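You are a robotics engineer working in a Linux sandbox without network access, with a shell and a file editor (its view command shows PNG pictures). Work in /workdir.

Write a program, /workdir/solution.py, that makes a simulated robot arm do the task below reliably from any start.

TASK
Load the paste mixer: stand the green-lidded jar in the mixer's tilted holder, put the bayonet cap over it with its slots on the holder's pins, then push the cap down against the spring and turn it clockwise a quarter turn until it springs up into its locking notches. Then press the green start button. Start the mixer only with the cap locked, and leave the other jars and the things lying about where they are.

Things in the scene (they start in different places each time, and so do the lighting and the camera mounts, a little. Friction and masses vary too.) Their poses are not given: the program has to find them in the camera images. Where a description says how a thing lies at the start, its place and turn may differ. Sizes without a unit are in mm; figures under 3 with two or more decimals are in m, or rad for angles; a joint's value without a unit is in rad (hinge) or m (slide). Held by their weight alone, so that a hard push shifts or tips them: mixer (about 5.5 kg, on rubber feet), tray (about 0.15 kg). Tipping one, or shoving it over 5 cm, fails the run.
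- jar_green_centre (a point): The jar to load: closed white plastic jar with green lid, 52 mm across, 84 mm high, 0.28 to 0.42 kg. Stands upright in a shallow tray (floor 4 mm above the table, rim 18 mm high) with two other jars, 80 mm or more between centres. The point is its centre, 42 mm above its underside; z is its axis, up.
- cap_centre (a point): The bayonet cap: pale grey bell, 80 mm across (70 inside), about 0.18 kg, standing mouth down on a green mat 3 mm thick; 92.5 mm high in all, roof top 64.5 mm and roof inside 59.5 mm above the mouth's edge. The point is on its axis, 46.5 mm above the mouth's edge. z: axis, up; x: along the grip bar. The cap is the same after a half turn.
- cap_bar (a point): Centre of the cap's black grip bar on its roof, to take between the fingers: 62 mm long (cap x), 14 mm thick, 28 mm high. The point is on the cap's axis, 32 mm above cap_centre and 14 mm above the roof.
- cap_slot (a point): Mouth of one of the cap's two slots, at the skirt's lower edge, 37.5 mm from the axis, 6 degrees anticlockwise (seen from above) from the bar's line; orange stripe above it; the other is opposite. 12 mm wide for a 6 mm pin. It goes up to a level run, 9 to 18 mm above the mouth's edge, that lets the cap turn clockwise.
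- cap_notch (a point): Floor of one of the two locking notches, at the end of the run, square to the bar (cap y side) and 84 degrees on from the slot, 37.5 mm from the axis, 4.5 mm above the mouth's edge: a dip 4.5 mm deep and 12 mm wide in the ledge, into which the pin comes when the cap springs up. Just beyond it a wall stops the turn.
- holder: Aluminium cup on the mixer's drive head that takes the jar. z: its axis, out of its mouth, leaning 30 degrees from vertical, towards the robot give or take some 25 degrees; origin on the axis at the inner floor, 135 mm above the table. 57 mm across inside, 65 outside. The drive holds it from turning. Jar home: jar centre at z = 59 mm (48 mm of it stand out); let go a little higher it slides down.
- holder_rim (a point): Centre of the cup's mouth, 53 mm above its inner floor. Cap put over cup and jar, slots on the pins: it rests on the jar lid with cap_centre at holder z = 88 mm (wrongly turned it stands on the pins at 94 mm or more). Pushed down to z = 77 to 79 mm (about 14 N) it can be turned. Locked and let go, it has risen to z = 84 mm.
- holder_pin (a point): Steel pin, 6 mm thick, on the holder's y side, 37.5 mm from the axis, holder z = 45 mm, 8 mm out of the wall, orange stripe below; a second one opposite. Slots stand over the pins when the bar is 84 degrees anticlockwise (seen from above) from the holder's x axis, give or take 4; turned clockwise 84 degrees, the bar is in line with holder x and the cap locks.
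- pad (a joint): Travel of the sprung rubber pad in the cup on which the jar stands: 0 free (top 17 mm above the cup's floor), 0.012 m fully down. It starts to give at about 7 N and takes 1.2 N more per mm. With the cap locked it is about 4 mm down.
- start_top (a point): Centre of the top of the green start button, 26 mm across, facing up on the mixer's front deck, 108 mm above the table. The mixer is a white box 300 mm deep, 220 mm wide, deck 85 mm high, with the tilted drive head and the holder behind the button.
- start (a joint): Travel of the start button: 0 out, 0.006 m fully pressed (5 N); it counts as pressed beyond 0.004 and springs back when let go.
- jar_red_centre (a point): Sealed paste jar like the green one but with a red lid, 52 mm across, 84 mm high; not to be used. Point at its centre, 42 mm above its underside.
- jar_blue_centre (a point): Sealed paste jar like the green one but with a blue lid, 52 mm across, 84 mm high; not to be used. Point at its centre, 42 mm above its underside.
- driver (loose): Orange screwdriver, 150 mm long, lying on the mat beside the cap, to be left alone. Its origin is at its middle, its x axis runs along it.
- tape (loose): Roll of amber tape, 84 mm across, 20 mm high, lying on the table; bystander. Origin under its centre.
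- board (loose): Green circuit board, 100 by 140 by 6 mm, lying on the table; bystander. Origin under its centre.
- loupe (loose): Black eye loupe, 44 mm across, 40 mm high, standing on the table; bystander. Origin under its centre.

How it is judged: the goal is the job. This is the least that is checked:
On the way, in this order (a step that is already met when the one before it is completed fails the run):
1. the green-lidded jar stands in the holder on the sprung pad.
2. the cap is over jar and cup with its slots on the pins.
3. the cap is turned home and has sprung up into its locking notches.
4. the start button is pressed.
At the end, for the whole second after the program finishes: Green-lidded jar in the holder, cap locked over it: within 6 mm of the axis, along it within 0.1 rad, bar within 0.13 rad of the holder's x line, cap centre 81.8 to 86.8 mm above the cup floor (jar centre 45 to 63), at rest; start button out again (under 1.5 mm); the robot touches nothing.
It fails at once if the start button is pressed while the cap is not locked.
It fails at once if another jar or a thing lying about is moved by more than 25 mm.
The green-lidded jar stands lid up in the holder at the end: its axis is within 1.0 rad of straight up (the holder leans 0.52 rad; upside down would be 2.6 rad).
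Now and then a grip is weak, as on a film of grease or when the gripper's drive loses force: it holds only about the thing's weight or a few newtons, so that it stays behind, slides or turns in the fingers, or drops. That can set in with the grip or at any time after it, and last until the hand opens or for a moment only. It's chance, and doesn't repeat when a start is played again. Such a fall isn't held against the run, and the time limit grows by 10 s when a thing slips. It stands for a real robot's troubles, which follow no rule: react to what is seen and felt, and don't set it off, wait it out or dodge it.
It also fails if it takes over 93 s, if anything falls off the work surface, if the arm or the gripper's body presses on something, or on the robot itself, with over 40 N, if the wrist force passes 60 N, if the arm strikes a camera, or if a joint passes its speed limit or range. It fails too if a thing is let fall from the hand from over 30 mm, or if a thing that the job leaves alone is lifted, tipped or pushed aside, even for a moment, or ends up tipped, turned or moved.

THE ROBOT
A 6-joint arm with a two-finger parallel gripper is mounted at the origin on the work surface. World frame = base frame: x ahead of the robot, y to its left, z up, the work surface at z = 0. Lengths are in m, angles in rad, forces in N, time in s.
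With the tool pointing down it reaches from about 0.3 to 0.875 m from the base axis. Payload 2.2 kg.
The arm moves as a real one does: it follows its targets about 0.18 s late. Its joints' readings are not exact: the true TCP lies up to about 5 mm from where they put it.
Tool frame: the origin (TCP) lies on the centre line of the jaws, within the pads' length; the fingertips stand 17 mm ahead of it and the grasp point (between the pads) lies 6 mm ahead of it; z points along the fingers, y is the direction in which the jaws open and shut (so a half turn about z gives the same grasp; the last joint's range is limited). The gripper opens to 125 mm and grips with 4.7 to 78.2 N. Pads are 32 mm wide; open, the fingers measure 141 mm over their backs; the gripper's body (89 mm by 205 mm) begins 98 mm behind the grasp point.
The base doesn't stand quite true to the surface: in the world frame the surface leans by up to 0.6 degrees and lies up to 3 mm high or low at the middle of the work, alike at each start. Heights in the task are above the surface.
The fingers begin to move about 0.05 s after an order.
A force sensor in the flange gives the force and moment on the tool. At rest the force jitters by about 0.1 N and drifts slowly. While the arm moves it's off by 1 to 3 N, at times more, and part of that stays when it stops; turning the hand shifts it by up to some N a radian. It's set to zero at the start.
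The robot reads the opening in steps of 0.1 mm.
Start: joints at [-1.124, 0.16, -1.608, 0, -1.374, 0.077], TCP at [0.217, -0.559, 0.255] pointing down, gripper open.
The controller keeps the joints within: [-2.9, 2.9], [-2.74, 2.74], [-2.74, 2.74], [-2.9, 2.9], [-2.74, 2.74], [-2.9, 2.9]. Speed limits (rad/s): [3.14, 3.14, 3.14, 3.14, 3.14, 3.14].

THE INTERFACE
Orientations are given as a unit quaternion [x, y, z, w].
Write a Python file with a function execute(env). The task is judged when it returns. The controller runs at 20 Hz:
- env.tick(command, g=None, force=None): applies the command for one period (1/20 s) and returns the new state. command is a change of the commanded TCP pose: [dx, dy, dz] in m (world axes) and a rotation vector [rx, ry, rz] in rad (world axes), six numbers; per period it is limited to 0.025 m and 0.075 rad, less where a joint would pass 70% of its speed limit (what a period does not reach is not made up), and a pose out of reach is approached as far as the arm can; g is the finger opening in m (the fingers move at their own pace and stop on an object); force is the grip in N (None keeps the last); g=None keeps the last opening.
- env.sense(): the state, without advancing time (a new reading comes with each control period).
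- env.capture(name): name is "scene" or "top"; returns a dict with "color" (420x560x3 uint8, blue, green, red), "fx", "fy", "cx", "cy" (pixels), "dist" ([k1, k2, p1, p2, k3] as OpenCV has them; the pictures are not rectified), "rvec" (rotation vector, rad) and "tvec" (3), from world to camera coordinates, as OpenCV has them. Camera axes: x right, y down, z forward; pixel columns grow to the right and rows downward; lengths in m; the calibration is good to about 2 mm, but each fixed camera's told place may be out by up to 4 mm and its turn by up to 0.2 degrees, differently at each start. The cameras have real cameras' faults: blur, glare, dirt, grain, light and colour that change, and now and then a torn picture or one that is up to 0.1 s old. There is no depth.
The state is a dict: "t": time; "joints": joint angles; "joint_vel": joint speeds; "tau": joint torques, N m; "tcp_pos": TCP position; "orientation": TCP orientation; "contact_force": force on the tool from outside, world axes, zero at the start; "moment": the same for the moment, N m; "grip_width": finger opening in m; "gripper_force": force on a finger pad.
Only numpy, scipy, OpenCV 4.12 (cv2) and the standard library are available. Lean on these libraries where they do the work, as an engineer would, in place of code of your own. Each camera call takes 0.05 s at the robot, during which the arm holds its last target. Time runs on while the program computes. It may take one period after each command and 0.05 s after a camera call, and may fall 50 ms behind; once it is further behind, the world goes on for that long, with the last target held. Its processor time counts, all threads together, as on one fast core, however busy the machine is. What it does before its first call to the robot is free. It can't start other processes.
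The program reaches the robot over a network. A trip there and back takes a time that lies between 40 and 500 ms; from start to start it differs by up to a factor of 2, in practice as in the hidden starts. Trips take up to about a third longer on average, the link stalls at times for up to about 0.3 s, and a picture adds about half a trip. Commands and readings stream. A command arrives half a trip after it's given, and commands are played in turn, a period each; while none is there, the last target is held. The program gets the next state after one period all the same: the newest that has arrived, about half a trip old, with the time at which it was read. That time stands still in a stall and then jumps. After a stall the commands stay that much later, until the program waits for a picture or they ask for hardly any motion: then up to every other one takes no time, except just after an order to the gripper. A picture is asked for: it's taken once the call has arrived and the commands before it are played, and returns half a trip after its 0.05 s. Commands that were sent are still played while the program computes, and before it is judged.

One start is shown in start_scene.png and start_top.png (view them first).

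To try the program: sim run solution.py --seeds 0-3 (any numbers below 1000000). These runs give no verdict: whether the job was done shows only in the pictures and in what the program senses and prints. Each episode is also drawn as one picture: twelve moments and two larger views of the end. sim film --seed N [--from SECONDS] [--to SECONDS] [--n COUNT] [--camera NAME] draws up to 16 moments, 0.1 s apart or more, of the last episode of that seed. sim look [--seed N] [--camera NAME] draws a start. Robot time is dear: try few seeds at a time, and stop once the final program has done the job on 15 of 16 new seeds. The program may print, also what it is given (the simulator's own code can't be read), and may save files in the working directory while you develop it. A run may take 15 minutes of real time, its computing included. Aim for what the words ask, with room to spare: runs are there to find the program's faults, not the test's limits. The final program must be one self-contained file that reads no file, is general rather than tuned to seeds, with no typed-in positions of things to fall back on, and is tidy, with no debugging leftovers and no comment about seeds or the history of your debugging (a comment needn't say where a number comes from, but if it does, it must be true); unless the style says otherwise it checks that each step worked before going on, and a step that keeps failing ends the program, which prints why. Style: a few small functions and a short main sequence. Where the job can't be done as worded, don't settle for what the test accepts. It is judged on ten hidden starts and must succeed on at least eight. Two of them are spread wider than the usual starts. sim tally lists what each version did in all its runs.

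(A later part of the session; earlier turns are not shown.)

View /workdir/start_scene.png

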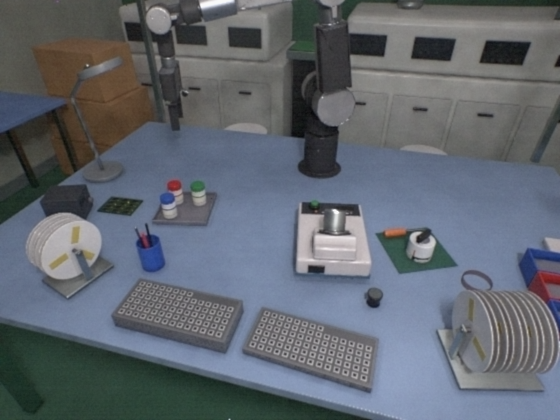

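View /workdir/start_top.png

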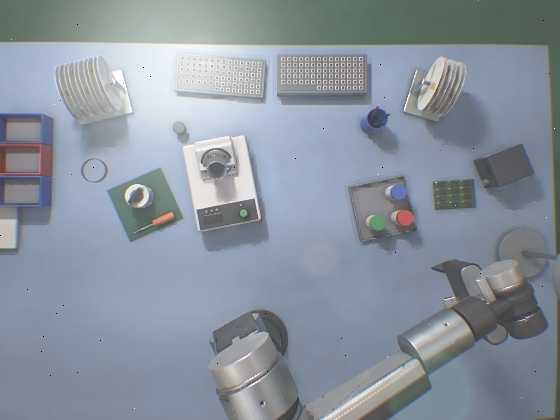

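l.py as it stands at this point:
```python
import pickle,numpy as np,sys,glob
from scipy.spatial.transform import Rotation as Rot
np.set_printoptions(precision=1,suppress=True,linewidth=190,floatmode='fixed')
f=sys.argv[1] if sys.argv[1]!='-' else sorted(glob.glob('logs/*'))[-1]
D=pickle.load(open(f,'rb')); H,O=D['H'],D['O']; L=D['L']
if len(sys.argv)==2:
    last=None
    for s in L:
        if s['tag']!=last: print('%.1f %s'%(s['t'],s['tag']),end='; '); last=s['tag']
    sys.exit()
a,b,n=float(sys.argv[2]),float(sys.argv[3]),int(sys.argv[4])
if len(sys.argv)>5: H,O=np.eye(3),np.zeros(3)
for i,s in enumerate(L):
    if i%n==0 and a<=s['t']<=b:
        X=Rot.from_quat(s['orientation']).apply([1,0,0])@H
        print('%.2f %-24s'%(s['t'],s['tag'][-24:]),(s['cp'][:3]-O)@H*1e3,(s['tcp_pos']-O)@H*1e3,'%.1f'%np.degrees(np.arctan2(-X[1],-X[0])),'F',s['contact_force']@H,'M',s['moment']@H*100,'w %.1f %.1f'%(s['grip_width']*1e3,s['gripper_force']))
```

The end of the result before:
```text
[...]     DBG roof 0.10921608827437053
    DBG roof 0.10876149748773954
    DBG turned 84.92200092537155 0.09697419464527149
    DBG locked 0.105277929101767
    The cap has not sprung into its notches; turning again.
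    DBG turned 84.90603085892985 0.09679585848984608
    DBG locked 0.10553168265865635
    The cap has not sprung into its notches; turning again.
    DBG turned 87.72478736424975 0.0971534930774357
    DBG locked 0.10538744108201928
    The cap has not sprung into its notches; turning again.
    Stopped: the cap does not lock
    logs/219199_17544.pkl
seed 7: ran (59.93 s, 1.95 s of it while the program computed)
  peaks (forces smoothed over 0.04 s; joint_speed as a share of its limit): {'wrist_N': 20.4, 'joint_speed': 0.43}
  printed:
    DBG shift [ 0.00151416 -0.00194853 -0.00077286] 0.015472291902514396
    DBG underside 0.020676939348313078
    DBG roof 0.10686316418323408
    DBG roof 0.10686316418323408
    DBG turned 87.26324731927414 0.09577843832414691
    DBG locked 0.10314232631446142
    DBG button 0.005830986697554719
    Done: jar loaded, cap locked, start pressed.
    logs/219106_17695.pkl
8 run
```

```bash
cd /workdir; python3 l.py logs/219043_17527.pkl 11.3 14.5 1;echo; python3 l.py logs/219199_17544.pkl 12 15 1; echo; python3 l.py logs/219199_17544.pkl 36 38.3 2 w;python3 l.py logs/219106_17695.pkl 12 16 1
```

```text
11.33 feel_cup/move            [ 1.3  0.0 34.8] [12.3 -0.2 35.1] 90.2 F [-5.8 -0.6 -2.4] M [ 44.3 -22.5   4.9] w 7.9 1.4
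11.38 feel_cup/move            [ 0.3 -0.0 34.8] [12.1 -0.3 34.9] 90.2 F [-3.6 -1.0 -0.2] M [ 37.2 -60.9   5.6] w 7.9 0.8
11.44 feel_cup/touch/creep     [ 0.3 -0.0 34.8] [10.0 -1.5 34.5] 90.1 F [-3.0 -4.1 -1.4] M [-21.3 -76.9   3.3] w 8.1 0.0
11.49 feel_cup/touch/creep     [ 0.3 -0.0 34.8] [ 7.0 -1.5 34.5] 90.1 F [-3.9 -3.3 -2.1] M [-14.8 -72.3   4.0] w 8.1 0.0
11.53 feel_cup/touch/creep     [-0.7  0.0 34.8] [ 4.5 -1.4 34.7] 90.1 F [-3.7 -3.5 -1.6] M [-13.2 -66.4   3.3] w 8.1 0.0
11.59 feel_cup/touch/creep     [-1.7 -0.0 34.8] [ 2.2 -1.4 34.8] 90.1 F [-4.0 -3.2 -1.1] M [-16.0 -65.9   3.2] w 8.1 0.0
11.63 feel_cup/touch/creep     [-2.7 -0.0 34.8] [ 1.5 -1.2 34.8] 90.1 F [-3.7 -3.0 -1.6] M [-16.3 -68.7   3.3] w 8.1 0.0
11.69 feel_cup/touch/creep     [-3.7 -0.0 34.8] [ 1.2 -0.8 34.6] 90.1 F [-3.3 -3.2 -1.5] M [-14.6 -73.7   3.6] w 8.1 0.0
11.72 feel_cup/touch/creep     [-4.7  0.0 34.8] [ 0.9 -0.7 34.5] 90.1 F [-3.5 -3.4 -1.6] M [-16.1 -74.7   4.2] w 8.1 0.0
11.78 feel_cup/touch/creep     [-5.7 -0.0 34.8] [-0.2 -0.6 34.5] 90.1 F [-3.6 -3.1 -1.5] M [-14.8 -74.2   4.3] w 8.1 0.0
11.84 feel_cup/touch/creep     [-6.7 -0.0 34.8] [-1.5 -0.4 34.6] 90.0 F [-3.6 -2.9 -1.2] M [-16.9 -72.2   2.2] w 8.1 0.0
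11.88 feel_cup/touch/creep     [-7.7  0.0 34.8] [-2.5 -0.4 34.6] 90.0 F [-3.2 -2.9 -0.5] M [-14.5 -71.5   2.4] w 8.1 0.0
11.93 feel_cup/touch/creep     [-8.7  0.0 34.8] [-3.6 -0.4 34.7] 90.0 F [-3.7 -2.9 -0.8] M [-13.6 -71.2   3.4] w 8.1 0.0
11.99 feel_cup/touch/creep     [-9.7 -0.0 34.8] [-4.8 -0.3 34.7] 90.0 F [-3.8 -3.0 -1.2] M [-14.9 -72.2   1.1] w 8.1 0.0
12.03 feel_cup/touch/creep     [-10.7  -0.0  34.8] [-5.6 -0.3 34.7] 90.0 F [-3.7 -2.7 -1.4] M [-14.8 -72.5   3.0] w 8.1 0.0
12.08 feel_cup/touch/creep     [-11.7  -0.0  34.8] [-6.7 -0.2 34.6] 90.0 F [-3.8 -3.0 -1.5] M [-14.6 -73.1   2.9] w 8.1 0.0
12.14 feel_cup/touch/creep     [-12.7   0.0  34.8] [-7.8 -0.2 34.6] 90.0 F [-3.6 -3.0 -1.4] M [-16.4 -72.5   3.8] w 8.1 0.0
12.18 feel_cup/touch/creep     [-13.7  -0.0  34.8] [-8.7 -0.2 34.6] 90.0 F [-3.7 -3.4 -1.2] M [-16.7 -73.0   2.7] w 8.1 0.0
12.23 feel_cup/touch/creep     [-14.7  -0.0  34.8] [-9.7 -0.2 34.6] 90.0 F [-3.3 -3.4 -1.5] M [-14.9 -72.8   3.6] w 8.1 0.0
12.28 feel_cup/touch/creep     [-15.7   0.0  34.8] [-10.7  -0.2  34.7] 90.0 F [-3.4 -3.2 -1.2] M [-14.6 -71.1   4.1] w 8.1 0.0
12.30 feel_cup/touch/creep     [-16.7  -0.0  34.8] [-11.0  -0.2  34.7] 90.0 F [-3.2 -2.8 -1.4] M [-14.0 -72.6   4.5] w 8.1 0.0
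12.30 feel_cup/touch/creep     [-17.7  -0.0  34.8] [-11.0  -0.2  34.7] 90.0 F [-3.2 -2.8 -1.4] M [-14.0 -72.6   4.5] w 8.1 0.0
12.43 feel_cup/touch/creep     [-18.7   0.0  34.8] [-12.2  -0.1  34.4] 90.0 F [-0.7 -3.5  1.8] M [ -25.4 -136.9    2.5] w 7.9 1.4
12.49 feel_cup/touch/creep     [-19.7   0.0  34.8] [-12.3  -0.1  34.4] 90.0 F [ 0.8 -3.8  3.4] M [ -29.0 -172.8    0.5] w 7.9 2.2
12.54 feel_cup/touch/creep     [-12.3   0.0  34.8] [-12.4  -0.0  34.3] 90.0 F [ 1.8 -4.0  4.8] M [ -33.7 -200.6   -0.9] w 7.9 2.8
12.59 feel_cup/move            [-11.4   0.0  34.3] [-12.4  -0.0  34.3] 90.0 F [ 2.9 -4.6  6.2] M [ -38.6 -227.1   -0.4] w 7.9 3.3
12.64 feel_cup/move            [-9.6  0.0 33.5] [-12.5  -0.0  34.2] 90.0 F [ 4.1 -4.8  7.7] M [ -45.3 -253.4   -0.8] w 7.9 4.0
12.68 feel_cup/move            [-6.9  0.0 32.1] [-12.6  -0.0  34.2] 89.9 F [ 4.9 -5.1  8.9] M [ -51.9 -283.9   -0.8] w 7.9 4.7
12.72 feel_cup/move            [-4.2  0.0 30.8] [-12.6  -0.0  34.1] 89.9 F [ 4.7 -5.1  8.8] M [ -50.2 -274.1   -0.2] w 7.9 4.5
12.79 feel_cup/move            [-1.9  0.0 29.7] [-12.4  -0.0  34.2] 89.9 F [ 1.4 -4.9  5.6] M [ -53.7 -200.7    0.9] w 7.9 3.2
12.83 feel_cup/move            [-0.5  0.0 29.0] [-12.3  -0.0  34.2] 89.9 F [-0.0 -4.8  4.0] M [ -51.4 -159.2    1.6] w 7.9 2.4
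12.88 feel_cup/move            [ 0.0  0.0 28.8] [-12.2   0.0  34.0] 89.9 F [-1.6 -5.1  2.8] M [ -57.6 -125.7    2.8] w 7.9 1.7
12.93 up/feel_down/touch/creep [ 0.0  0.0 34.0] [-11.6   0.3  33.3] 89.9 F [-4.3 -3.3 -0.3] M [-21.8 -66.6   3.1] w 7.9 0.1
12.99 feel_cup/along_axis/move [ 0.0  0.0 35.7] [-9.1  1.1 32.2] 89.9 F [-5.1 -2.6 -1.0] M [ -9.6 -65.5   3.4] w 8.1 0.0
13.04 feel_cup/along_axis/move [ 0.0  0.0 39.0] [-5.9  1.0 30.9] 89.9 F [-4.3 -3.1 -1.2] M [-16.6 -73.5   5.3] w 8.1 0.0
13.08 feel_cup/along_axis/move [ 0.0  0.0 44.0] [-3.4  1.0 29.9] 89.9 F [-3.8 -3.5 -1.3] M [-15.6 -72.8   3.8] w 8.1 0.0
13.13 feel_cup/along_axis/move [ 0.0  0.0 50.7] [-1.0  1.1 29.6] 89.9 F [-3.7 -2.8 -2.7] M [-13.5 -74.5   4.6] w 8.1 0.0
13.18 feel_cup/along_axis/move [ 0.0  0.0 59.0] [-0.0  0.8 30.8] 89.9 F [-3.4 -2.9 -2.2] M [-11.8 -81.6   3.5] w 8.1 0.0
13.23 feel_cup/along_axis/move [ 0.0  0.0 69.0] [-1.0  0.2 33.1] 90.0 F [-4.0 -3.7 -2.1] M [-18.2 -67.6   4.3] w 8.1 0.0
13.29 feel_cup/along_axis/move [ 0.0  0.0 79.0] [-1.5  0.0 36.8] 90.0 F [-4.1 -4.1 -2.3] M [-16.9 -67.7   4.9] w 8.1 0.0
13.34 feel_cup/along_axis/move [ 0.0  0.0 89.0] [-1.2  0.2 40.8] 90.0 F [-3.1 -3.5 -0.9] M [-14.9 -70.4   3.5] w 8.1 0.0
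13.39 feel_cup/along_axis/move [ 0.0  0.0 98.3] [-0.5  0.3 46.0] 90.0 F [-3.3 -3.9 -2.3] M [-14.5 -71.0   3.9] w 8.1 0.0
13.44 feel_cup/along_axis/move [  0.0   0.0 106.0] [-0.1  0.2 52.7] 90.0 F [-4.7 -3.7 -2.1] M [-15.3 -72.6   4.0] w 8.1 0.0
13.48 feel_cup/along_axis/move [  0.0   0.0 112.0] [-0.2  0.1 59.4] 90.0 F [-3.2 -3.1 -2.0] M [-14.7 -74.3   3.6] w 8.1 0.0
13.54 feel_cup/along_axis/move [  0.0   0.0 116.3] [-0.9 -0.1 69.9] 90.0 F [-4.1 -3.2 -2.9] M [-13.9 -72.0   3.2] w 8.1 0.0
13.58 feel_cup/along_axis/move [  0.0   0.0 119.0] [-1.5 -0.2 77.8] 90.0 F [-3.1 -3.5 -1.6] M [-15.0 -71.3   3.6] w 8.1 0.0
13.63 feel_cup/along_axis/move [  0.0   0.0 120.0] [-2.1 -0.3 87.3] 90.0 F [-3.1 -4.1 -1.1] M [-16.0 -72.2   4.1] w 8.1 0.0
13.77 s/load_jar/pick_jar/move [  0.8  -1.8 120.6] [ -3.2  -0.7 108.1] 90.0 F [-3.1 -2.6 -0.5] M [-14.7 -71.3   3.7] w 8.1 0.0
13.82 s/load_jar/pick_jar/move [  2.3  -5.4 121.7] [ -3.1  -0.7 113.7] 90.0 F [-4.7 -2.7 -0.7] M [-14.8 -68.7   4.2] w 8.1 0.0
13.88 s/load_jar/pick_jar/move [  4.7 -10.9 123.4] [ -2.2  -0.7 116.6] 89.9 F [-3.7 -2.8 -1.2] M [-11.2 -69.1   4.4] w 14.0 0.0
13.93 s/load_jar/pick_jar/move [  7.8 -18.1 125.6] [ -0.5  -1.4 118.4] 89.5 F [-4.5 -2.2 -1.0] M [ -6.9 -63.7   4.4] w 27.1 0.0
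13.97 s/load_jar/pick_jar/move [ 11.7 -27.2 128.5] [  1.8  -2.8 119.0] 88.8 F [-4.8 -2.7 -0.1] M [ -5.0 -62.2   5.2] w 38.0 0.0
14.03 s/load_jar/pick_jar/move [ 16.4 -38.1 131.8] [  6.0  -6.3 119.6] 87.5 F [-3.6 -2.2 -1.9] M [ -3.9 -71.7   3.8] w 53.7 0.0
14.08 s/load_jar/pick_jar/move [ 21.0 -49.0 135.2] [  9.0 -10.8 121.3] 85.9 F [-3.9 -3.1 -3.0] M [  1.6 -73.2   3.9] w 65.2 0.0
14.12 s/load_jar/pick_jar/move [ 25.7 -59.8 138.6] [ 10.4 -15.0 122.9] 84.5 F [-4.7 -2.5 -2.6] M [ -2.1 -64.6   4.6] w 68.7 0.0
14.18 s/load_jar/pick_jar/move [ 30.4 -70.7 142.0] [ 13.3 -24.0 126.2] 81.6 F [-5.4 -2.0 -1.4] M [ -4.8 -58.6   4.2] w 71.1 0.0
14.22 s/load_jar/pick_jar/move [ 35.1 -81.6 145.4] [ 16.9 -33.2 129.1] 78.7 F [-4.3 -1.2 -1.3] M [ -8.6 -59.6   3.6] w 71.6 0.0
14.28 s/load_jar/pick_jar/move [ 39.7 -92.5 148.7] [ 20.8 -43.0 132.1] 75.7 F [-3.4 -0.6 -2.1] M [-10.9 -58.9   3.3] w 71.9 0.0
14.32 s/load_jar/pick_jar/move [  44.4 -103.3  152.1] [ 24.9 -53.2 135.3] 72.5 F [-3.4 -0.9 -2.1] M [ -6.1 -54.2   3.0] w 72.0 0.0
14.38 s/load_jar/pick_jar/move [  49.1 -114.2  155.5] [ 29.8 -65.6 139.1] 68.6 F [-4.3 -0.9 -1.1] M [-10.1 -51.0   2.7] w 72.0 0.0
14.43 s/load_jar/pick_jar/move [  53.8 -125.1  158.9] [ 34.3 -76.4 142.4] 65.2 F [-5.6 -0.0 -1.4] M [-10.4 -49.0   2.7] w 72.0 0.0
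14.48 s/load_jar/pick_jar/move [  58.5 -136.0  162.3] [ 38.9 -87.2 145.7] 61.8 F [-5.8  0.3  0.1] M [-10.4 -45.4   2.0] w 72.0 0.0

12.01 feel_cup/touch/creep     [-0.9 -0.0 55.6] [ 2.9 -1.1 55.4] 90.1 F [3.3 6.2 0.8] M [ 12.2 -84.2 -26.1] w 8.1 0.0
12.05 feel_cup/touch/creep     [-1.9 -0.0 55.6] [ 1.8 -1.0 55.4] 90.1 F [3.4 6.0 0.6] M [ 14.8 -84.8 -27.1] w 8.1 0.0
12.11 feel_cup/touch/creep     [-2.9 -0.0 55.6] [ 1.3 -0.7 55.4] 90.1 F [3.9 6.1 0.5] M [ 14.8 -90.4 -27.4] w 8.1 0.0
12.16 feel_cup/touch/creep     [-3.9 -0.0 55.6] [ 1.2 -0.6 55.3] 90.0 F [4.2 6.1 0.2] M [ 15.2 -93.6 -27.9] w 8.1 0.0
12.20 feel_cup/touch/creep     [-4.9 -0.0 55.6] [ 0.8 -0.5 55.3] 90.0 F [4.2 6.1 0.4] M [ 15.1 -94.3 -28.1] w 8.1 0.0
12.22 feel_cup/touch/creep     [-5.9 -0.0 55.6] [ 0.4 -0.4 55.3] 90.0 F [4.1 6.1 0.4] M [ 15.9 -93.4 -28.0] w 8.1 0.0
12.22 feel_cup/touch/creep     [-6.9 -0.0 55.6] [ 0.4 -0.4 55.3] 90.0 F [4.1 6.1 0.4] M [ 15.9 -93.4 -28.0] w 8.1 0.0
12.22 feel_cup/touch/creep     [-7.9 -0.0 55.6] [ 0.4 -0.4 55.3] 90.0 F [4.1 6.1 0.4] M [ 15.9 -93.4 -28.0] w 8.1 0.0
12.41 feel_cup/touch/creep     [-7.9 -0.0 55.6] [-3.7 -0.2 55.5] 90.0 F [3.6 6.1 0.8] M [ 16.1 -87.9 -27.5] w 8.1 0.0
12.46 feel_cup/touch/creep     [-8.9 -0.0 55.6] [-4.3 -0.1 55.6] 90.0 F [3.5 6.0 0.5] M [ 14.8 -88.1 -25.8] w 8.1 0.0
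12.50 feel_cup/touch/creep     [-9.9 -0.0 55.6] [-4.5 -0.2 55.6] 90.0 F [3.6 6.0 0.6] M [ 14.6 -90.3 -28.5] w 8.1 0.0
12.55 feel_cup/touch/creep     [-10.9  -0.0  55.6] [-4.7 -0.1 55.5] 90.0 F [3.6 6.1 0.6] M [ 14.2 -91.8 -27.7] w 8.1 0.0
12.61 feel_cup/touch/creep     [-11.9  -0.0  55.6] [-5.3 -0.1 55.4] 90.0 F [3.6 6.6 0.2] M [ 14.8 -92.6 -27.9] w 8.1 0.0
12.66 feel_cup/touch/creep     [-12.9  -0.0  55.6] [-6.3 -0.1 55.5] 90.0 F [3.8 6.4 0.5] M [ 15.1 -91.6 -28.5] w 8.1 0.0
12.71 feel_cup/touch/creep     [-13.9  -0.0  55.6] [-7.3 -0.1 55.5] 90.0 F [4.3 6.1 0.5] M [ 14.3 -92.4 -27.9] w 8.1 0.0
12.76 feel_cup/touch/creep     [-14.9  -0.0  55.6] [-8.4 -0.1 55.5] 90.0 F [3.8 6.3 0.5] M [ 13.6 -91.1 -26.8] w 8.1 0.0
12.80 feel_cup/touch/creep     [-15.9  -0.0  55.6] [-9.2 -0.2 55.5] 90.0 F [4.3 6.1 0.5] M [ 14.9 -91.7 -27.4] w 8.1 0.0
12.86 feel_cup/touch/creep     [-16.9  -0.0  55.6] [-10.3  -0.1  55.5] 90.0 F [4.2 5.9 0.1] M [ 13.8 -92.4 -27.0] w 8.1 0.0
12.91 feel_cup/touch/creep     [-17.9  -0.0  55.6] [-11.3  -0.1  55.5] 90.0 F [4.0 6.0 0.2] M [ 13.7 -92.4 -26.3] w 8.1 0.0
12.96 feel_cup/touch/creep     [-18.9  -0.0  55.6] [-11.9  -0.1  55.5] 90.0 F [4.9 5.9 0.6] M [  11.4 -124.0  -26.7] w 8.1 0.5
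13.01 feel_cup/touch/creep     [-19.9  -0.0  55.6] [-12.0  -0.1  55.3] 90.0 F [6.2 5.7 2.1] M [   7.7 -139.4  -28.5] w 8.1 1.0
13.04 feel_cup/touch/creep     [-20.9  -0.0  55.6] [-12.1  -0.0  55.2] 90.0 F [7.4 5.7 3.1] M [   2.2 -169.5  -27.7] w 7.9 1.7
13.10 feel_cup/touch/creep     [-12.1  -0.0  55.6] [-12.3  -0.0  55.1] 90.0 F [9.0 5.4 5.5] M [  -4.6 -214.5  -29.6] w 7.9 2.7
13.15 feel_cup/move            [-11.2  -0.0  55.1] [-12.3   0.0  55.0] 90.0 F [10.3  4.6  7.0] M [ -11.7 -247.4  -28.7] w 7.9 3.5
13.21 feel_cup/move            [-9.4  0.0 54.3] [-12.4   0.0  54.9] 90.0 F [11.7  4.5  9.0] M [ -18.3 -283.8  -29.1] w 7.9 4.4
13.26 feel_cup/move            [-6.7  0.0 52.9] [-12.5   0.1  54.8] 89.9 F [13.2  4.4 10.6] M [ -23.7 -316.6  -28.9] w 7.9 5.2
13.30 feel_cup/move            [-4.1  0.0 51.6] [-12.5   0.1  54.7] 89.9 F [13.6  4.1 12.0] M [ -32.4 -334.6  -29.8] w 7.9 5.7
13.35 feel_cup/move            [-1.8 -0.0 50.5] [-12.4   0.0  54.8] 89.9 F [11.1  4.6  7.9] M [ -24.3 -268.5  -28.3] w 7.9 4.4
13.41 feel_cup/move            [-0.5 -0.0 49.8] [-12.2   0.0  54.9] 89.9 F [8.2 4.9 5.2] M [ -15.9 -190.9  -26.5] w 7.9 2.8
13.46 feel_cup/move            [-0.0 -0.0 49.6] [-12.1   0.0  54.8] 89.9 F [6.4 4.5 4.1] M [ -21.3 -149.7  -26.3] w 7.9 2.0
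13.51 up/feel_down/touch/creep [-0.0 -0.0 48.8] [-11.8   0.1  54.4] 89.9 F [3.9 4.4 1.1] M [-10.7 -96.3 -25.7] w 7.9 0.5
13.56 up/feel_down/touch/creep [-0.0 -0.0 48.1] [-10.5   0.8  53.7] 89.9 F [2.5 6.2 0.3] M [ 17.5 -79.3 -26.7] w 8.1 0.0
13.60 up/feel_down/touch/creep [ 0.0 -0.0 47.3] [-8.1  1.1 52.7] 89.9 F [3.2 5.7 0.4] M [ 18.3 -85.4 -25.9] w 8.1 0.0
13.66 up/feel_down/touch/creep [-0.0 -0.0 46.6] [-4.2  1.0 51.2] 89.9 F [3.7 6.1 0.2] M [ 13.5 -92.7 -26.8] w 8.1 0.0
13.70 up/feel_down/touch/creep [-0.0 -0.0 45.8] [-2.3  0.9 50.4] 89.9 F [4.2 6.4 0.0] M [ 15.9 -97.1 -25.9] w 8.1 0.0
13.75 up/feel_down/touch/creep [-0.0 -0.0 45.1] [-1.2  0.7 49.7] 89.9 F [3.1 6.1 0.2] M [ 14.9 -94.6 -25.5] w 8.1 0.0
13.80 up/feel_down/touch/creep [-0.0 -0.0 44.3] [-1.1  0.5 49.3] 89.9 F [3.2 6.3 0.5] M [ 15.2 -89.9 -26.9] w 8.1 0.0
13.85 up/feel_down/touch/creep [ 0.0 -0.0 43.6] [-1.4  0.3 49.1] 90.0 F [3.1 6.3 0.7] M [ 16.4 -91.7 -27.1] w 8.1 0.0
13.91 up/feel_down/touch/creep [-0.0 -0.0 42.8] [-1.9  0.1 48.6] 90.0 F [3.0 6.4 0.7] M [ 14.8 -85.7 -26.7] w 8.1 0.0
13.96 up/feel_down/touch/creep [-0.0 -0.0 42.1] [-1.6 -0.0 47.8] 90.0 F [3.4 6.3 0.2] M [ 14.9 -87.9 -26.9] w 8.1 0.0
13.99 up/feel_down/touch/creep [-0.0 -0.0 41.3] [-1.3 -0.1 47.2] 90.0 F [3.6 5.7 0.5] M [ 13.4 -88.7 -26.8] w 8.1 0.0
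14.05 up/feel_down/touch/creep [-0.0 -0.0 40.6] [-0.8 -0.1 46.1] 90.0 F [3.4 6.2 0.4] M [ 16.2 -90.1 -26.6] w 8.1 0.0
14.11 up/feel_down/touch/creep [ 0.0 -0.0 39.8] [-0.5 -0.1 45.0] 90.0 F [3.5 5.9 1.1] M [ 15.3 -87.7 -26.1] w 8.1 0.0
14.16 up/feel_down/touch/creep [-0.0 -0.0 39.1] [-0.2 -0.2 44.1] 90.0 F [2.9 5.7 0.9] M [ 14.8 -88.1 -25.8] w 8.1 0.0
14.20 up/feel_down/touch/creep [-0.0 -0.0 38.3] [ 0.1 -0.2 43.4] 90.0 F [3.0 5.9 1.0] M [ 16.2 -89.1 -25.8] w 8.1 0.0
14.26 up/feel_down/touch/creep [-0.0 -0.0 37.6] [ 0.5 -0.3 42.3] 90.0 F [3.2 6.2 0.8] M [ 14.8 -89.5 -26.2] w 8.1 0.0
14.31 up/feel_down/touch/creep [-0.0 -0.0 36.8] [ 0.8 -0.3 41.5] 90.0 F [3.3 5.5 1.0] M [ 14.2 -87.0 -25.3] w 8.1 0.0
14.36 up/feel_down/touch/creep [-0.0 -0.0 36.1] [ 1.1 -0.4 40.6] 90.0 F [3.1 6.3 0.8] M [ 14.6 -88.7 -25.5] w 8.1 0.0
14.40 up/feel_down/touch/creep [-0.0 -0.0 35.3] [ 1.3 -0.4 39.9] 90.0 F [3.6 6.1 0.8] M [ 15.3 -88.8 -26.1] w 8.1 0.0
14.45 up/feel_down/touch/creep [-0.0 -0.0 34.6] [ 1.7 -0.5 39.0] 90.1 F [3.8 5.4 0.8] M [ 15.0 -90.3 -25.5] w 8.1 0.0
14.49 up/feel_down/touch/creep [-0.0 -0.0 33.8] [ 1.7 -0.5 38.4] 90.1 F [3.2 6.0 1.0] M [ 16.0 -90.6 -25.6] w 8.1 0.0
14.56 up/feel_down/touch/creep [-0.0 -0.0 33.1] [ 1.2 -0.7 37.6] 90.1 F [3.3 6.3 1.1] M [ 15.2 -88.3 -27.0] w 8.1 0.0
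14.59 up/feel_down/touch/creep [-0.0 -0.0 32.3] [ 0.9 -0.8 37.2] 90.1 F [2.8 5.4 3.6] M [  10.7 -105.0  -26.2] w 8.1 1.7
14.59 up/feel_down/touch/creep [ 0.0 -0.0 31.6] [ 0.9 -0.8 37.2] 90.1 F [2.8 5.4 3.6] M [  10.7 -105.0  -26.2] w 8.1 1.7
14.59 up/feel_down/touch/creep [-0.0 -0.0 30.8] [ 0.9 -0.8 37.2] 90.1 F [2.8 5.4 3.6] M [  10.7 -105.0  -26.2] w 8.1 1.7
14.59 up/feel_down/touch/creep [-0.0 -0.0 30.1] [ 0.9 -0.8 37.2] 90.1 F [2.8 5.4 3.6] M [  10.7 -105.0  -26.2] w 8.1 1.7
14.59 up/feel_down/touch/creep [-0.0 -0.0 30.1] [ 0.9 -0.8 37.2] 90.1 F [2.8 5.4 3.6] M [  10.7 -105.0  -26.2] w 8.1 1.7
14.86 up/feel_down/touch/creep [-0.0 -0.0 30.1] [ 0.8 -0.8 34.0] 90.1 F [ 6.2  6.2 11.5] M [  14.9 -162.2  -25.5] w 8.1 5.3
14.91 up/feel_down/touch/creep [-0.0 -0.0 34.0] [ 0.8 -0.8 33.5] 90.1 F [ 6.4  5.9 12.0] M [  13.1 -164.9  -25.8] w 8.1 5.6
14.95 feel_cup/along_axis/move [ 0.0 -0.0 35.7] [ 0.8 -0.8 33.2] 90.1 F [ 6.6  6.2 12.5] M [  13.1 -169.2  -25.4] w 8.1 5.8
15.00 feel_cup/along_axis/move [ 0.0 -0.0 39.0] [ 0.8 -0.8 32.9] 90.1 F [ 6.8  6.1 13.2] M [  13.9 -175.0  -26.9] w 8.1 6.0

36.06 cap/pick_cap/touch/creep [451.6 263.5  89.6] [451.0 263.4  90.4] -158.5 F [-5.6 -1.5 -0.3] M [  0.7  16.9 -16.2] w 50.6 0.0
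36.16 cap/pick_cap/touch/creep [451.6 263.5  88.1] [451.0 263.4  90.3] -158.1 F [-5.2 -1.8 -0.3] M [  0.3  17.2 -15.7] w 32.9 0.0
36.26 cap/pick_cap/touch/creep [451.6 263.5  86.6] [451.6 263.8  90.2] -158.0 F [-5.4 -1.9 -0.1] M [  1.3  16.9 -17.2] w 30.4 0.0
36.36 cap/pick_cap/touch/creep [451.6 263.5  85.1] [451.9 264.0  89.1] -157.9 F [-5.2 -1.8 -0.4] M [ -0.1  17.1 -16.0] w 30.0 0.0
36.40 cap/pick_cap/touch/creep [451.6 263.5  83.6] [451.9 264.0  88.6] -157.9 F [-5.1 -2.0 -0.5] M [ -0.8  16.1 -14.7] w 30.0 0.0
36.40 cap/pick_cap/touch/creep [451.6 263.5  82.1] [451.9 264.0  88.6] -157.9 F [-5.1 -2.0 -0.5] M [ -0.8  16.1 -14.7] w 30.0 0.0
36.66 cap/pick_cap/touch/creep [451.6 263.5  82.1] [451.8 263.9  85.3] -157.9 F [-4.5 -2.1  2.0] M [  0.8  18.4 -11.4] w 30.0 1.2
36.76 cap/pick_cap/touch/creep [451.6 263.5  85.3] [451.9 264.0  85.3] -157.9 F [-6.3 -2.8  5.9] M [-10.9  55.1 -11.1] w 30.0 3.1
36.86 s/seat_cap/pick_cap/move [451.6 263.5  85.6] [451.9 264.0  85.2] -157.8 F [-8.0 -3.5 12.9] M [-15.8 106.8  -8.7] w 30.0 6.7
36.96 eat_cap/pick_cap/squeeze [451.6 263.5  85.8] [451.9 264.0  85.1] -157.8 F [-9.3 -4.0 17.4] M [-20.4 143.6  -6.1] w 30.0 8.9
37.06 eat_cap/pick_cap/squeeze [451.6 263.5  85.8] [452.1 264.1  85.2] -157.8 F [-8.6 -3.7 14.7] M [-14.6 111.5  -8.7] w 30.0 7.4
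37.16 eat_cap/pick_cap/squeeze [451.6 263.5  85.8] [452.3 264.2  85.2] -157.9 F [-6.8 -3.2  8.8] M [-12.4  62.9 -13.4] w 30.0 4.5
37.25 ap/pick_cap/squeeze/wait [451.6 263.5  85.8] [452.5 264.8  85.2] -157.9 F [-5.4 -0.9  5.3] M [ 42.0  29.6 -14.6] w 26.3 2.8
37.36 ap/pick_cap/squeeze/wait [451.6 263.5  85.8] [452.6 263.7  85.3] -157.9 F [-3.9 -5.1  3.3] M [-39.6   3.4 -15.5] w 16.1 2.6
37.46 ap/pick_cap/squeeze/wait [451.6 263.5  85.8] [452.5 264.1  85.3] -157.9 F [-4.9 -2.4  2.2] M [  4.1   7.7 -15.8] w 13.8 60.3
37.56 ries/seat_cap/carry/move [451.6 263.5  92.0] [452.3 264.0  85.3] -157.9 F [-4.8 -1.9  2.0] M [ 10.4   1.9 -18.3] w 14.0 6.7
37.66 ries/seat_cap/carry/move [451.6 263.5 106.6] [451.8 263.6  85.3] -157.9 F [-4.7 -2.1  1.7] M [  1.4   4.6 -17.3] w 14.0 4.7
37.76 ries/seat_cap/carry/move [451.6 263.5 129.5] [451.3 263.3  85.4] -157.9 F [-4.1 -1.3 -0.8] M [ 17.2   9.6 -17.0] w 14.0 4.3
37.85 ries/seat_cap/carry/move [451.6 263.5 154.5] [449.3 262.0  87.4] -157.9 F [-4.3 -1.7 -2.1] M [  9.0  17.8 -14.0] w 14.0 4.6
37.95 ries/seat_cap/carry/move [451.6 263.5 179.5] [448.7 261.7  97.4] -157.9 F [-6.5 -1.5 -2.3] M [ -0.4  18.2 -15.8] w 14.0 4.7
38.06 ries/seat_cap/carry/move [453.4 260.7 201.5] [450.4 262.9 118.1] -157.9 F [-6.3 -1.0 -1.6] M [  4.7  14.6 -14.0] w 7.7 0.0
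38.16 tries/look_again/release [453.4 260.7 201.5] [451.3 263.4 141.3] -157.9 F [-5.9 -1.9 -0.5] M [  0.6  14.1 -14.4] w 0.9 0.0
38.25 tries/look_again/release [453.4 260.7 201.5] [451.6 263.7 163.4] -157.8 F [-4.8 -0.8 -0.7] M [  2.5  15.3 -15.4] w 0.5 0.0
12.03 feel_cup/touch/creep     [16.1 -0.0 53.5] [10.3 -0.2 53.4] 90.0 F [4.9 1.4 0.5] M [ -1.4 -92.9   2.9] w 8.1 0.0
12.08 feel_cup/touch/creep     [17.1 -0.0 53.5] [11.2 -0.2 53.5] 90.0 F [4.6 1.7 0.6] M [ -1.5 -93.5   2.5] w 8.1 0.0
12.13 feel_cup/touch/creep     [18.1 -0.0 53.5] [12.2 -0.3 53.5] 90.0 F [4.4 1.3 1.0] M [ -2.5 -93.3   3.7] w 8.1 0.0
12.18 feel_cup/touch/creep     [19.1 -0.0 53.5] [12.5 -0.4 53.6] 90.0 F [ 2.5  2.3 -0.9] M [ 17.2 -39.1   0.7] w 8.1 1.0
12.22 feel_cup/touch/creep     [20.1 -0.0 53.5] [12.6 -0.4 53.8] 90.1 F [ 0.8  2.8 -2.6] M [33.1  4.5 -0.7] w 7.9 1.8
12.28 feel_cup/touch/creep     [12.6 -0.0 53.5] [12.7 -0.4 53.9] 90.1 F [-1.3  3.3 -4.7] M [43.8 54.2 -1.9] w 7.9 2.7
12.32 feel_cup/move            [11.6 -0.0 53.5] [12.8 -0.4 53.9] 90.1 F [-2.4  3.7 -5.6] M [58.6 84.9 -1.2] w 7.9 3.4
12.38 feel_cup/move            [ 9.6 -0.0 53.5] [12.8 -0.5 54.1] 90.1 F [-4.0  4.1 -7.2] M [ 72.7 131.2  -3.2] w 7.9 4.2
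12.43 feel_cup/move            [ 6.6  0.0 53.5] [12.9 -0.5 54.2] 90.1 F [-5.4  4.8 -8.8] M [ 85.7 173.5  -5.1] w 7.9 5.0
12.48 feel_cup/move            [ 3.6  0.0 53.5] [13.0 -0.5 54.2] 90.1 F [ -6.8   5.0 -10.7] M [ 95.9 215.5  -6.4] w 7.9 5.9
12.53 feel_cup/move            [ 1.6  0.0 53.5] [13.0 -0.5 54.2] 90.1 F [-5.4  5.0 -8.8] M [ 89.5 170.6  -5.1] w 7.9 5.1
12.57 feel_cup/move            [ 0.6 -0.0 53.5] [12.8 -0.5 54.2] 90.2 F [-2.4  5.3 -5.3] M [97.5 96.2 -2.7] w 7.9 4.1
12.63 feel_cup/touch/creep     [ 0.6 -0.0 53.5] [12.6 -0.5 54.0] 90.2 F [ 1.6  3.9 -1.1] M [ 67.6 -11.9   0.3] w 7.9 2.2
12.68 feel_cup/touch/creep     [ 0.6 -0.0 53.5] [12.3 -0.5 53.7] 90.2 F [5.0 2.6 1.4] M [ 31.7 -94.1   4.0] w 7.9 0.5
12.72 feel_cup/touch/creep     [ 0.6 -0.0 53.5] [11.1 -1.0 53.4] 90.2 F [5.8 1.2 1.0] M [  -5.9 -104.6    4.3] w 8.1 0.0
12.78 feel_cup/touch/creep     [ 0.6 -0.0 53.5] [ 8.4 -1.4 53.4] 90.2 F [5.6 1.5 0.8] M [ -3.7 -97.6   4.3] w 8.1 0.0
12.83 feel_cup/touch/creep     [-0.4 -0.0 53.5] [ 4.9 -1.5 53.6] 90.1 F [4.9 1.2 1.0] M [ -2.7 -88.8   3.4] w 8.1 0.0
12.88 feel_cup/touch/creep     [-1.4 -0.0 53.5] [ 2.9 -1.5 53.7] 90.1 F [5.0 1.0 1.6] M [ -5.2 -88.8   3.9] w 8.1 0.0
12.93 feel_cup/touch/creep     [-2.4 -0.0 53.5] [ 2.0 -1.2 53.7] 90.1 F [5.5 1.2 1.4] M [ -3.3 -94.0   3.8] w 8.1 0.0
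12.98 feel_cup/touch/creep     [-3.4 -0.0 53.5] [ 1.6 -0.8 53.5] 90.1 F [5.7 1.2 1.1] M [ -2.2 -97.7   4.0] w 8.1 0.0
13.03 feel_cup/touch/creep     [-4.4 -0.0 53.5] [ 1.0 -0.6 53.3] 90.1 F [5.8 1.3 1.0] M [ -2.5 -98.5   3.2] w 8.1 0.0
13.08 feel_cup/touch/creep     [-5.4 -0.0 53.5] [ 0.1 -0.5 53.3] 90.1 F [5.4 1.5 1.2] M [ -2.6 -97.7   4.2] w 8.1 0.0
13.13 feel_cup/touch/creep     [-6.4 -0.0 53.5] [-1.1 -0.5 53.4] 90.1 F [5.5 1.7 1.5] M [ -1.4 -95.8   4.0] w 8.1 0.0
13.18 feel_cup/touch/creep     [-7.4 -0.0 53.5] [-2.0 -0.4 53.4] 90.0 F [5.3 1.6 0.7] M [ -2.0 -94.1   3.8] w 8.1 0.0
13.23 feel_cup/touch/creep     [-8.4 -0.0 53.5] [-3.3 -0.4 53.4] 90.0 F [5.8 1.3 0.9] M [ -2.4 -95.8   5.2] w 8.1 0.0
13.28 feel_cup/touch/creep     [-9.4 -0.0 53.5] [-4.3 -0.3 53.4] 90.0 F [5.1 1.6 0.7] M [ -2.7 -95.7   3.8] w 8.1 0.0
13.33 feel_cup/touch/creep     [-10.4  -0.0  53.5] [-5.4 -0.3 53.4] 90.0 F [5.4 2.1 0.7] M [ -2.4 -96.3   3.7] w 8.1 0.0
13.38 feel_cup/touch/creep     [-11.4  -0.0  53.5] [-6.3 -0.3 53.4] 90.0 F [5.8 2.0 0.8] M [ -3.0 -96.7   3.8] w 8.1 0.0
13.43 feel_cup/touch/creep     [-12.4  -0.0  53.5] [-7.2 -0.2 53.4] 90.0 F [5.7 1.6 0.8] M [ -2.2 -96.2   4.0] w 8.1 0.0
13.47 feel_cup/touch/creep     [-13.4  -0.0  53.5] [-8.2 -0.2 53.4] 90.0 F [5.3 1.6 0.6] M [ -2.2 -95.8   4.3] w 8.1 0.0
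13.53 feel_cup/touch/creep     [-14.4  -0.0  53.5] [-9.4 -0.2 53.4] 90.0 F [5.4 2.0 0.8] M [ -3.5 -96.4   4.0] w 8.1 0.0
13.57 feel_cup/touch/creep     [-15.4  -0.0  53.5] [-10.2  -0.2  53.4] 90.0 F [5.4 1.7 0.7] M [ -2.8 -95.0   3.8] w 8.1 0.0
13.63 feel_cup/touch/creep     [-16.4  -0.0  53.5] [-11.4  -0.2  53.4] 90.0 F [5.5 1.7 1.2] M [ -3.4 -96.1   3.8] w 8.1 0.0
13.68 feel_cup/touch/creep     [-17.4  -0.0  53.5] [-12.3  -0.2  53.4] 90.0 F [6.0 1.3 0.9] M [ -12.5 -123.2    8.1] w 8.1 0.7
13.73 feel_cup/touch/creep     [-18.4  -0.0  53.5] [-12.4  -0.2  53.2] 90.0 F [8.0 1.3 2.0] M [ -13.0 -145.3    6.4] w 8.1 0.8
13.78 feel_cup/touch/creep     [-19.4  -0.0  53.5] [-12.6   0.0  53.0] 90.0 F [10.0  0.5  4.4] M [ -34.5 -203.4    8.9] w 7.9 2.2
13.83 feel_cup/touch/creep     [-12.6  -0.0  53.5] [-12.7   0.0  53.0] 90.0 F [12.0  0.1  6.7] M [ -42.9 -253.5    9.8] w 7.9 3.1
13.88 feel_cup/move            [-11.7  -0.0  53.1] [-12.8   0.1  52.9] 90.0 F [14.1 -0.6  9.0] M [ -56.0 -300.6   10.3] w 7.9 4.2
13.93 feel_cup/move            [-9.9 -0.0 52.2] [-12.9   0.1  52.9] 90.0 F [15.7 -0.7 10.5] M [ -65.5 -340.6   10.3] w 7.9 5.1
13.98 feel_cup/move            [-7.2 -0.0 50.9] [-12.8   0.1  52.9] 89.9 F [14.1 -0.9  9.1] M [ -62.8 -299.3   11.5] w 7.9 4.4
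14.03 feel_cup/move            [-4.5 -0.0 49.7] [-12.8   0.1  52.9] 89.9 F [11.8 -1.2  6.8] M [ -76.0 -249.5   12.1] w 7.9 3.5
14.07 feel_cup/move            [-2.1  0.0 48.5] [-12.6   0.1  52.8] 89.9 F [ 9.6 -0.4  5.3] M [ -55.9 -194.4   10.1] w 7.9 2.4
14.13 feel_cup/move            [-0.6  0.0 47.8] [-12.4   0.2  52.5] 89.8 F [6.1 0.9 2.6] M [ -20.1 -112.2    4.5] w 7.9 0.7
14.18 feel_cup/move            [ 0.0  0.0 47.5] [-11.4   0.5  51.8] 89.8 F [4.2 2.0 1.8] M [ -2.7 -86.0   4.3] w 8.1 0.0
14.22 up/feel_down/touch/creep [ 0.0 -0.0 46.8] [-9.3  0.7 50.9] 89.9 F [5.2 1.5 2.0] M [ -3.0 -90.0   3.8] w 8.1 0.0
14.28 up/feel_down/touch/creep [ 0.0 -0.0 46.0] [-5.6  0.9 49.4] 89.9 F [5.3 1.1 1.1] M [ -4.5 -98.0   3.2] w 8.1 0.0
14.33 up/feel_down/touch/creep [ 0.0  0.0 45.3] [-3.0  1.1 48.3] 89.9 F [5.6 2.1 0.6] M [   0.3 -100.5    2.6] w 8.1 0.0
14.38 up/feel_down/touch/creep [ 0.0  0.0 44.5] [-1.5  0.9 47.6] 89.9 F [5.4 1.5 0.5] M [  -1.4 -100.4    3.8] w 8.1 0.0
14.43 up/feel_down/touch/creep [ 0.0  0.0 43.8] [-1.1  0.5 47.2] 90.0 F [5.2 1.7 0.7] M [ -2.4 -96.5   3.4] w 8.1 0.0
14.48 up/feel_down/touch/creep [ 0.0 -0.0 43.0] [-1.3  0.2 47.0] 90.0 F [5.4 1.9 1.0] M [ -0.9 -96.9   2.2] w 8.1 0.0
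14.53 up/feel_down/touch/creep [ 0.0  0.0 42.3] [-1.7 -0.2 46.7] 90.0 F [4.9 1.5 1.1] M [ -3.6 -92.8   4.5] w 8.1 0.0
14.58 up/feel_down/touch/creep [ 0.0  0.0 41.5] [-1.7 -0.5 46.1] 90.0 F [4.6 1.8 0.9] M [ -4.0 -93.1   4.0] w 8.1 0.0
14.63 up/feel_down/touch/creep [-0.0 -0.0 40.8] [-1.2 -0.6 45.2] 90.0 F [5.4 1.7 0.8] M [ -2.2 -96.6   3.7] w 8.1 0.0
14.68 up/feel_down/touch/creep [-0.0 -0.0 40.0] [-0.8 -0.7 44.4] 90.0 F [5.3 1.7 1.1] M [ -2.1 -96.3   3.4] w 8.1 0.0
14.73 up/feel_down/touch/creep [-0.0  0.0 39.3] [-0.4 -0.9 43.4] 90.1 F [5.2 1.9 1.1] M [ -1.5 -95.6   4.0] w 8.1 0.0
14.78 up/feel_down/touch/creep [-0.0  0.0 38.5] [-0.1 -1.0 42.7] 90.1 F [4.9 1.6 1.4] M [ -1.4 -94.3   3.5] w 8.1 0.0
14.83 up/feel_down/touch/creep [-0.0 -0.0 37.8] [ 0.2 -1.3 41.7] 90.1 F [4.9 1.6 1.1] M [ -1.9 -94.8   4.7] w 8.1 0.0
14.88 up/feel_down/touch/creep [-0.0 -0.0 37.0] [ 0.5 -1.3 40.8] 90.1 F [4.8 1.6 1.4] M [ -2.7 -95.7   3.9] w 8.1 0.0
14.93 up/feel_down/touch/creep [-0.0  0.0 36.3] [ 0.6 -1.1 40.0] 90.1 F [4.6 1.5 1.9] M [ -2.7 -94.0   3.8] w 8.1 0.0
14.98 up/feel_down/touch/creep [-0.0  0.0 35.5] [ 0.8 -0.9 39.1] 90.1 F [4.9 2.1 1.3] M [ -2.6 -94.7   5.2] w 8.1 0.0
15.03 up/feel_down/touch/creep [ 0.0 -0.0 34.8] [ 1.0 -0.7 38.2] 90.1 F [5.1 1.6 1.4] M [ -2.9 -94.6   4.6] w 8.1 0.0
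15.08 up/feel_down/touch/creep [ 0.0 -0.0 34.0] [ 1.1 -0.4 37.4] 90.1 F [4.4 1.6 1.6] M [ -3.9 -94.9   3.2] w 8.1 0.0
15.13 up/feel_down/touch/creep [ 0.0  0.0 33.3] [ 1.3 -0.2 36.5] 90.1 F [4.8 1.5 1.4] M [ -2.3 -94.7   2.3] w 8.1 0.0
15.18 up/feel_down/touch/creep [ 0.0  0.0 32.5] [ 1.4 -0.1 35.8] 90.1 F [5.0 1.2 0.8] M [ -2.6 -95.5   3.7] w 8.1 0.0
15.22 up/feel_down/touch/creep [ 0.0  0.0 31.8] [ 1.5  0.1 35.1] 90.1 F [4.9 1.6 0.9] M [ -2.0 -98.1   4.5] w 8.1 0.0
15.22 up/feel_down/touch/creep [ 0.0 -0.0 31.0] [ 1.5  0.1 35.1] 90.1 F [4.9 1.6 0.9] M [ -2.0 -98.1   4.5] w 8.1 0.0
15.33 up/feel_down/touch/creep [ 0.0  0.0 30.3] [ 1.5  0.1 34.0] 90.0 F [8.3 1.7 9.2] M [  -9.3 -181.7    4.8] w 8.1 4.0
15.38 up/feel_down/touch/creep [ 0.0  0.0 34.0] [ 1.5  0.1 33.4] 90.0 F [8.5 1.7 9.9] M [  -8.1 -184.2    4.2] w 8.1 4.3
15.43 feel_cup/along_axis/move [ 0.0  0.0 35.7] [ 1.4  0.1 32.7] 90.0 F [ 9.0  1.3 10.9] M [  -5.6 -195.6    5.2] w 8.1 4.7
15.48 feel_cup/along_axis/move [ 0.0 -0.0 39.0] [ 1.4  0.1 32.0] 90.0 F [ 8.7  1.5 11.3] M [  -9.2 -190.2    5.3] w 8.1 5.1
15.53 feel_cup/along_axis/move [ 0.0  0.0 44.0] [ 1.4  0.1 31.9] 90.0 F [ 8.9  1.4 11.2] M [ -12.9 -186.6    5.4] w 8.1 5.1
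15.58 feel_cup/along_axis/move [ 0.0  0.0 50.7] [ 1.4  0.1 32.4] 90.0 F [10.3  1.1 10.6] M [ -19.1 -224.0    4.8] w 8.1 4.9
15.63 feel_cup/along_axis/move [ 0.0  0.0 59.0] [ 1.4  0.2 33.5] 90.0 F [10.8 -0.1  8.3] M [ -64.0 -239.6    5.2] w 8.1 4.2
15.68 feel_cup/along_axis/move [-0.0  0.0 69.0] [ 0.6  0.2 35.8] 90.0 F [ 5.4  1.2 -0.5] M [ -2.1 -93.0   7.7] w 8.1 0.0
15.73 feel_cup/along_axis/move [ 0.0  0.0 79.0] [-1.2  0.9 39.6] 90.0 F [ 3.8  2.7 -1.9] M [  1.6 -82.9   2.6] w 8.1 0.0
15.78 feel_cup/along_axis/move [-0.0  0.0 89.0] [-1.3  0.8 45.0] 90.0 F [ 4.1  1.8 -0.7] M [ -6.1 -93.5   3.9] w 8.1 0.0
15.83 feel_cup/along_axis/move [-0.0  0.0 98.3] [-0.8  1.0 51.7] 89.9 F [ 4.9  1.7 -1.8] M [ -3.5 -96.1   3.0] w 8.1 0.0
15.88 feel_cup/along_axis/move [ -0.0   0.0 106.0] [-0.7  1.0 59.9] 89.9 F [5.5 1.3 0.1] M [ -0.1 -99.5   3.3] w 8.1 0.0
15.93 feel_cup/along_axis/move [  0.0   0.0 112.0] [-1.2  0.6 67.5] 89.9 F [6.2 1.3 0.2] M [ -4.4 -96.6   4.6] w 8.1 0.0
15.97 feel_cup/along_axis/move [  0.0   0.0 116.3] [-1.9  0.3 77.1] 89.9 F [6.2 1.3 1.6] M [ -1.9 -95.2   3.7] w 8.1 0.0
```

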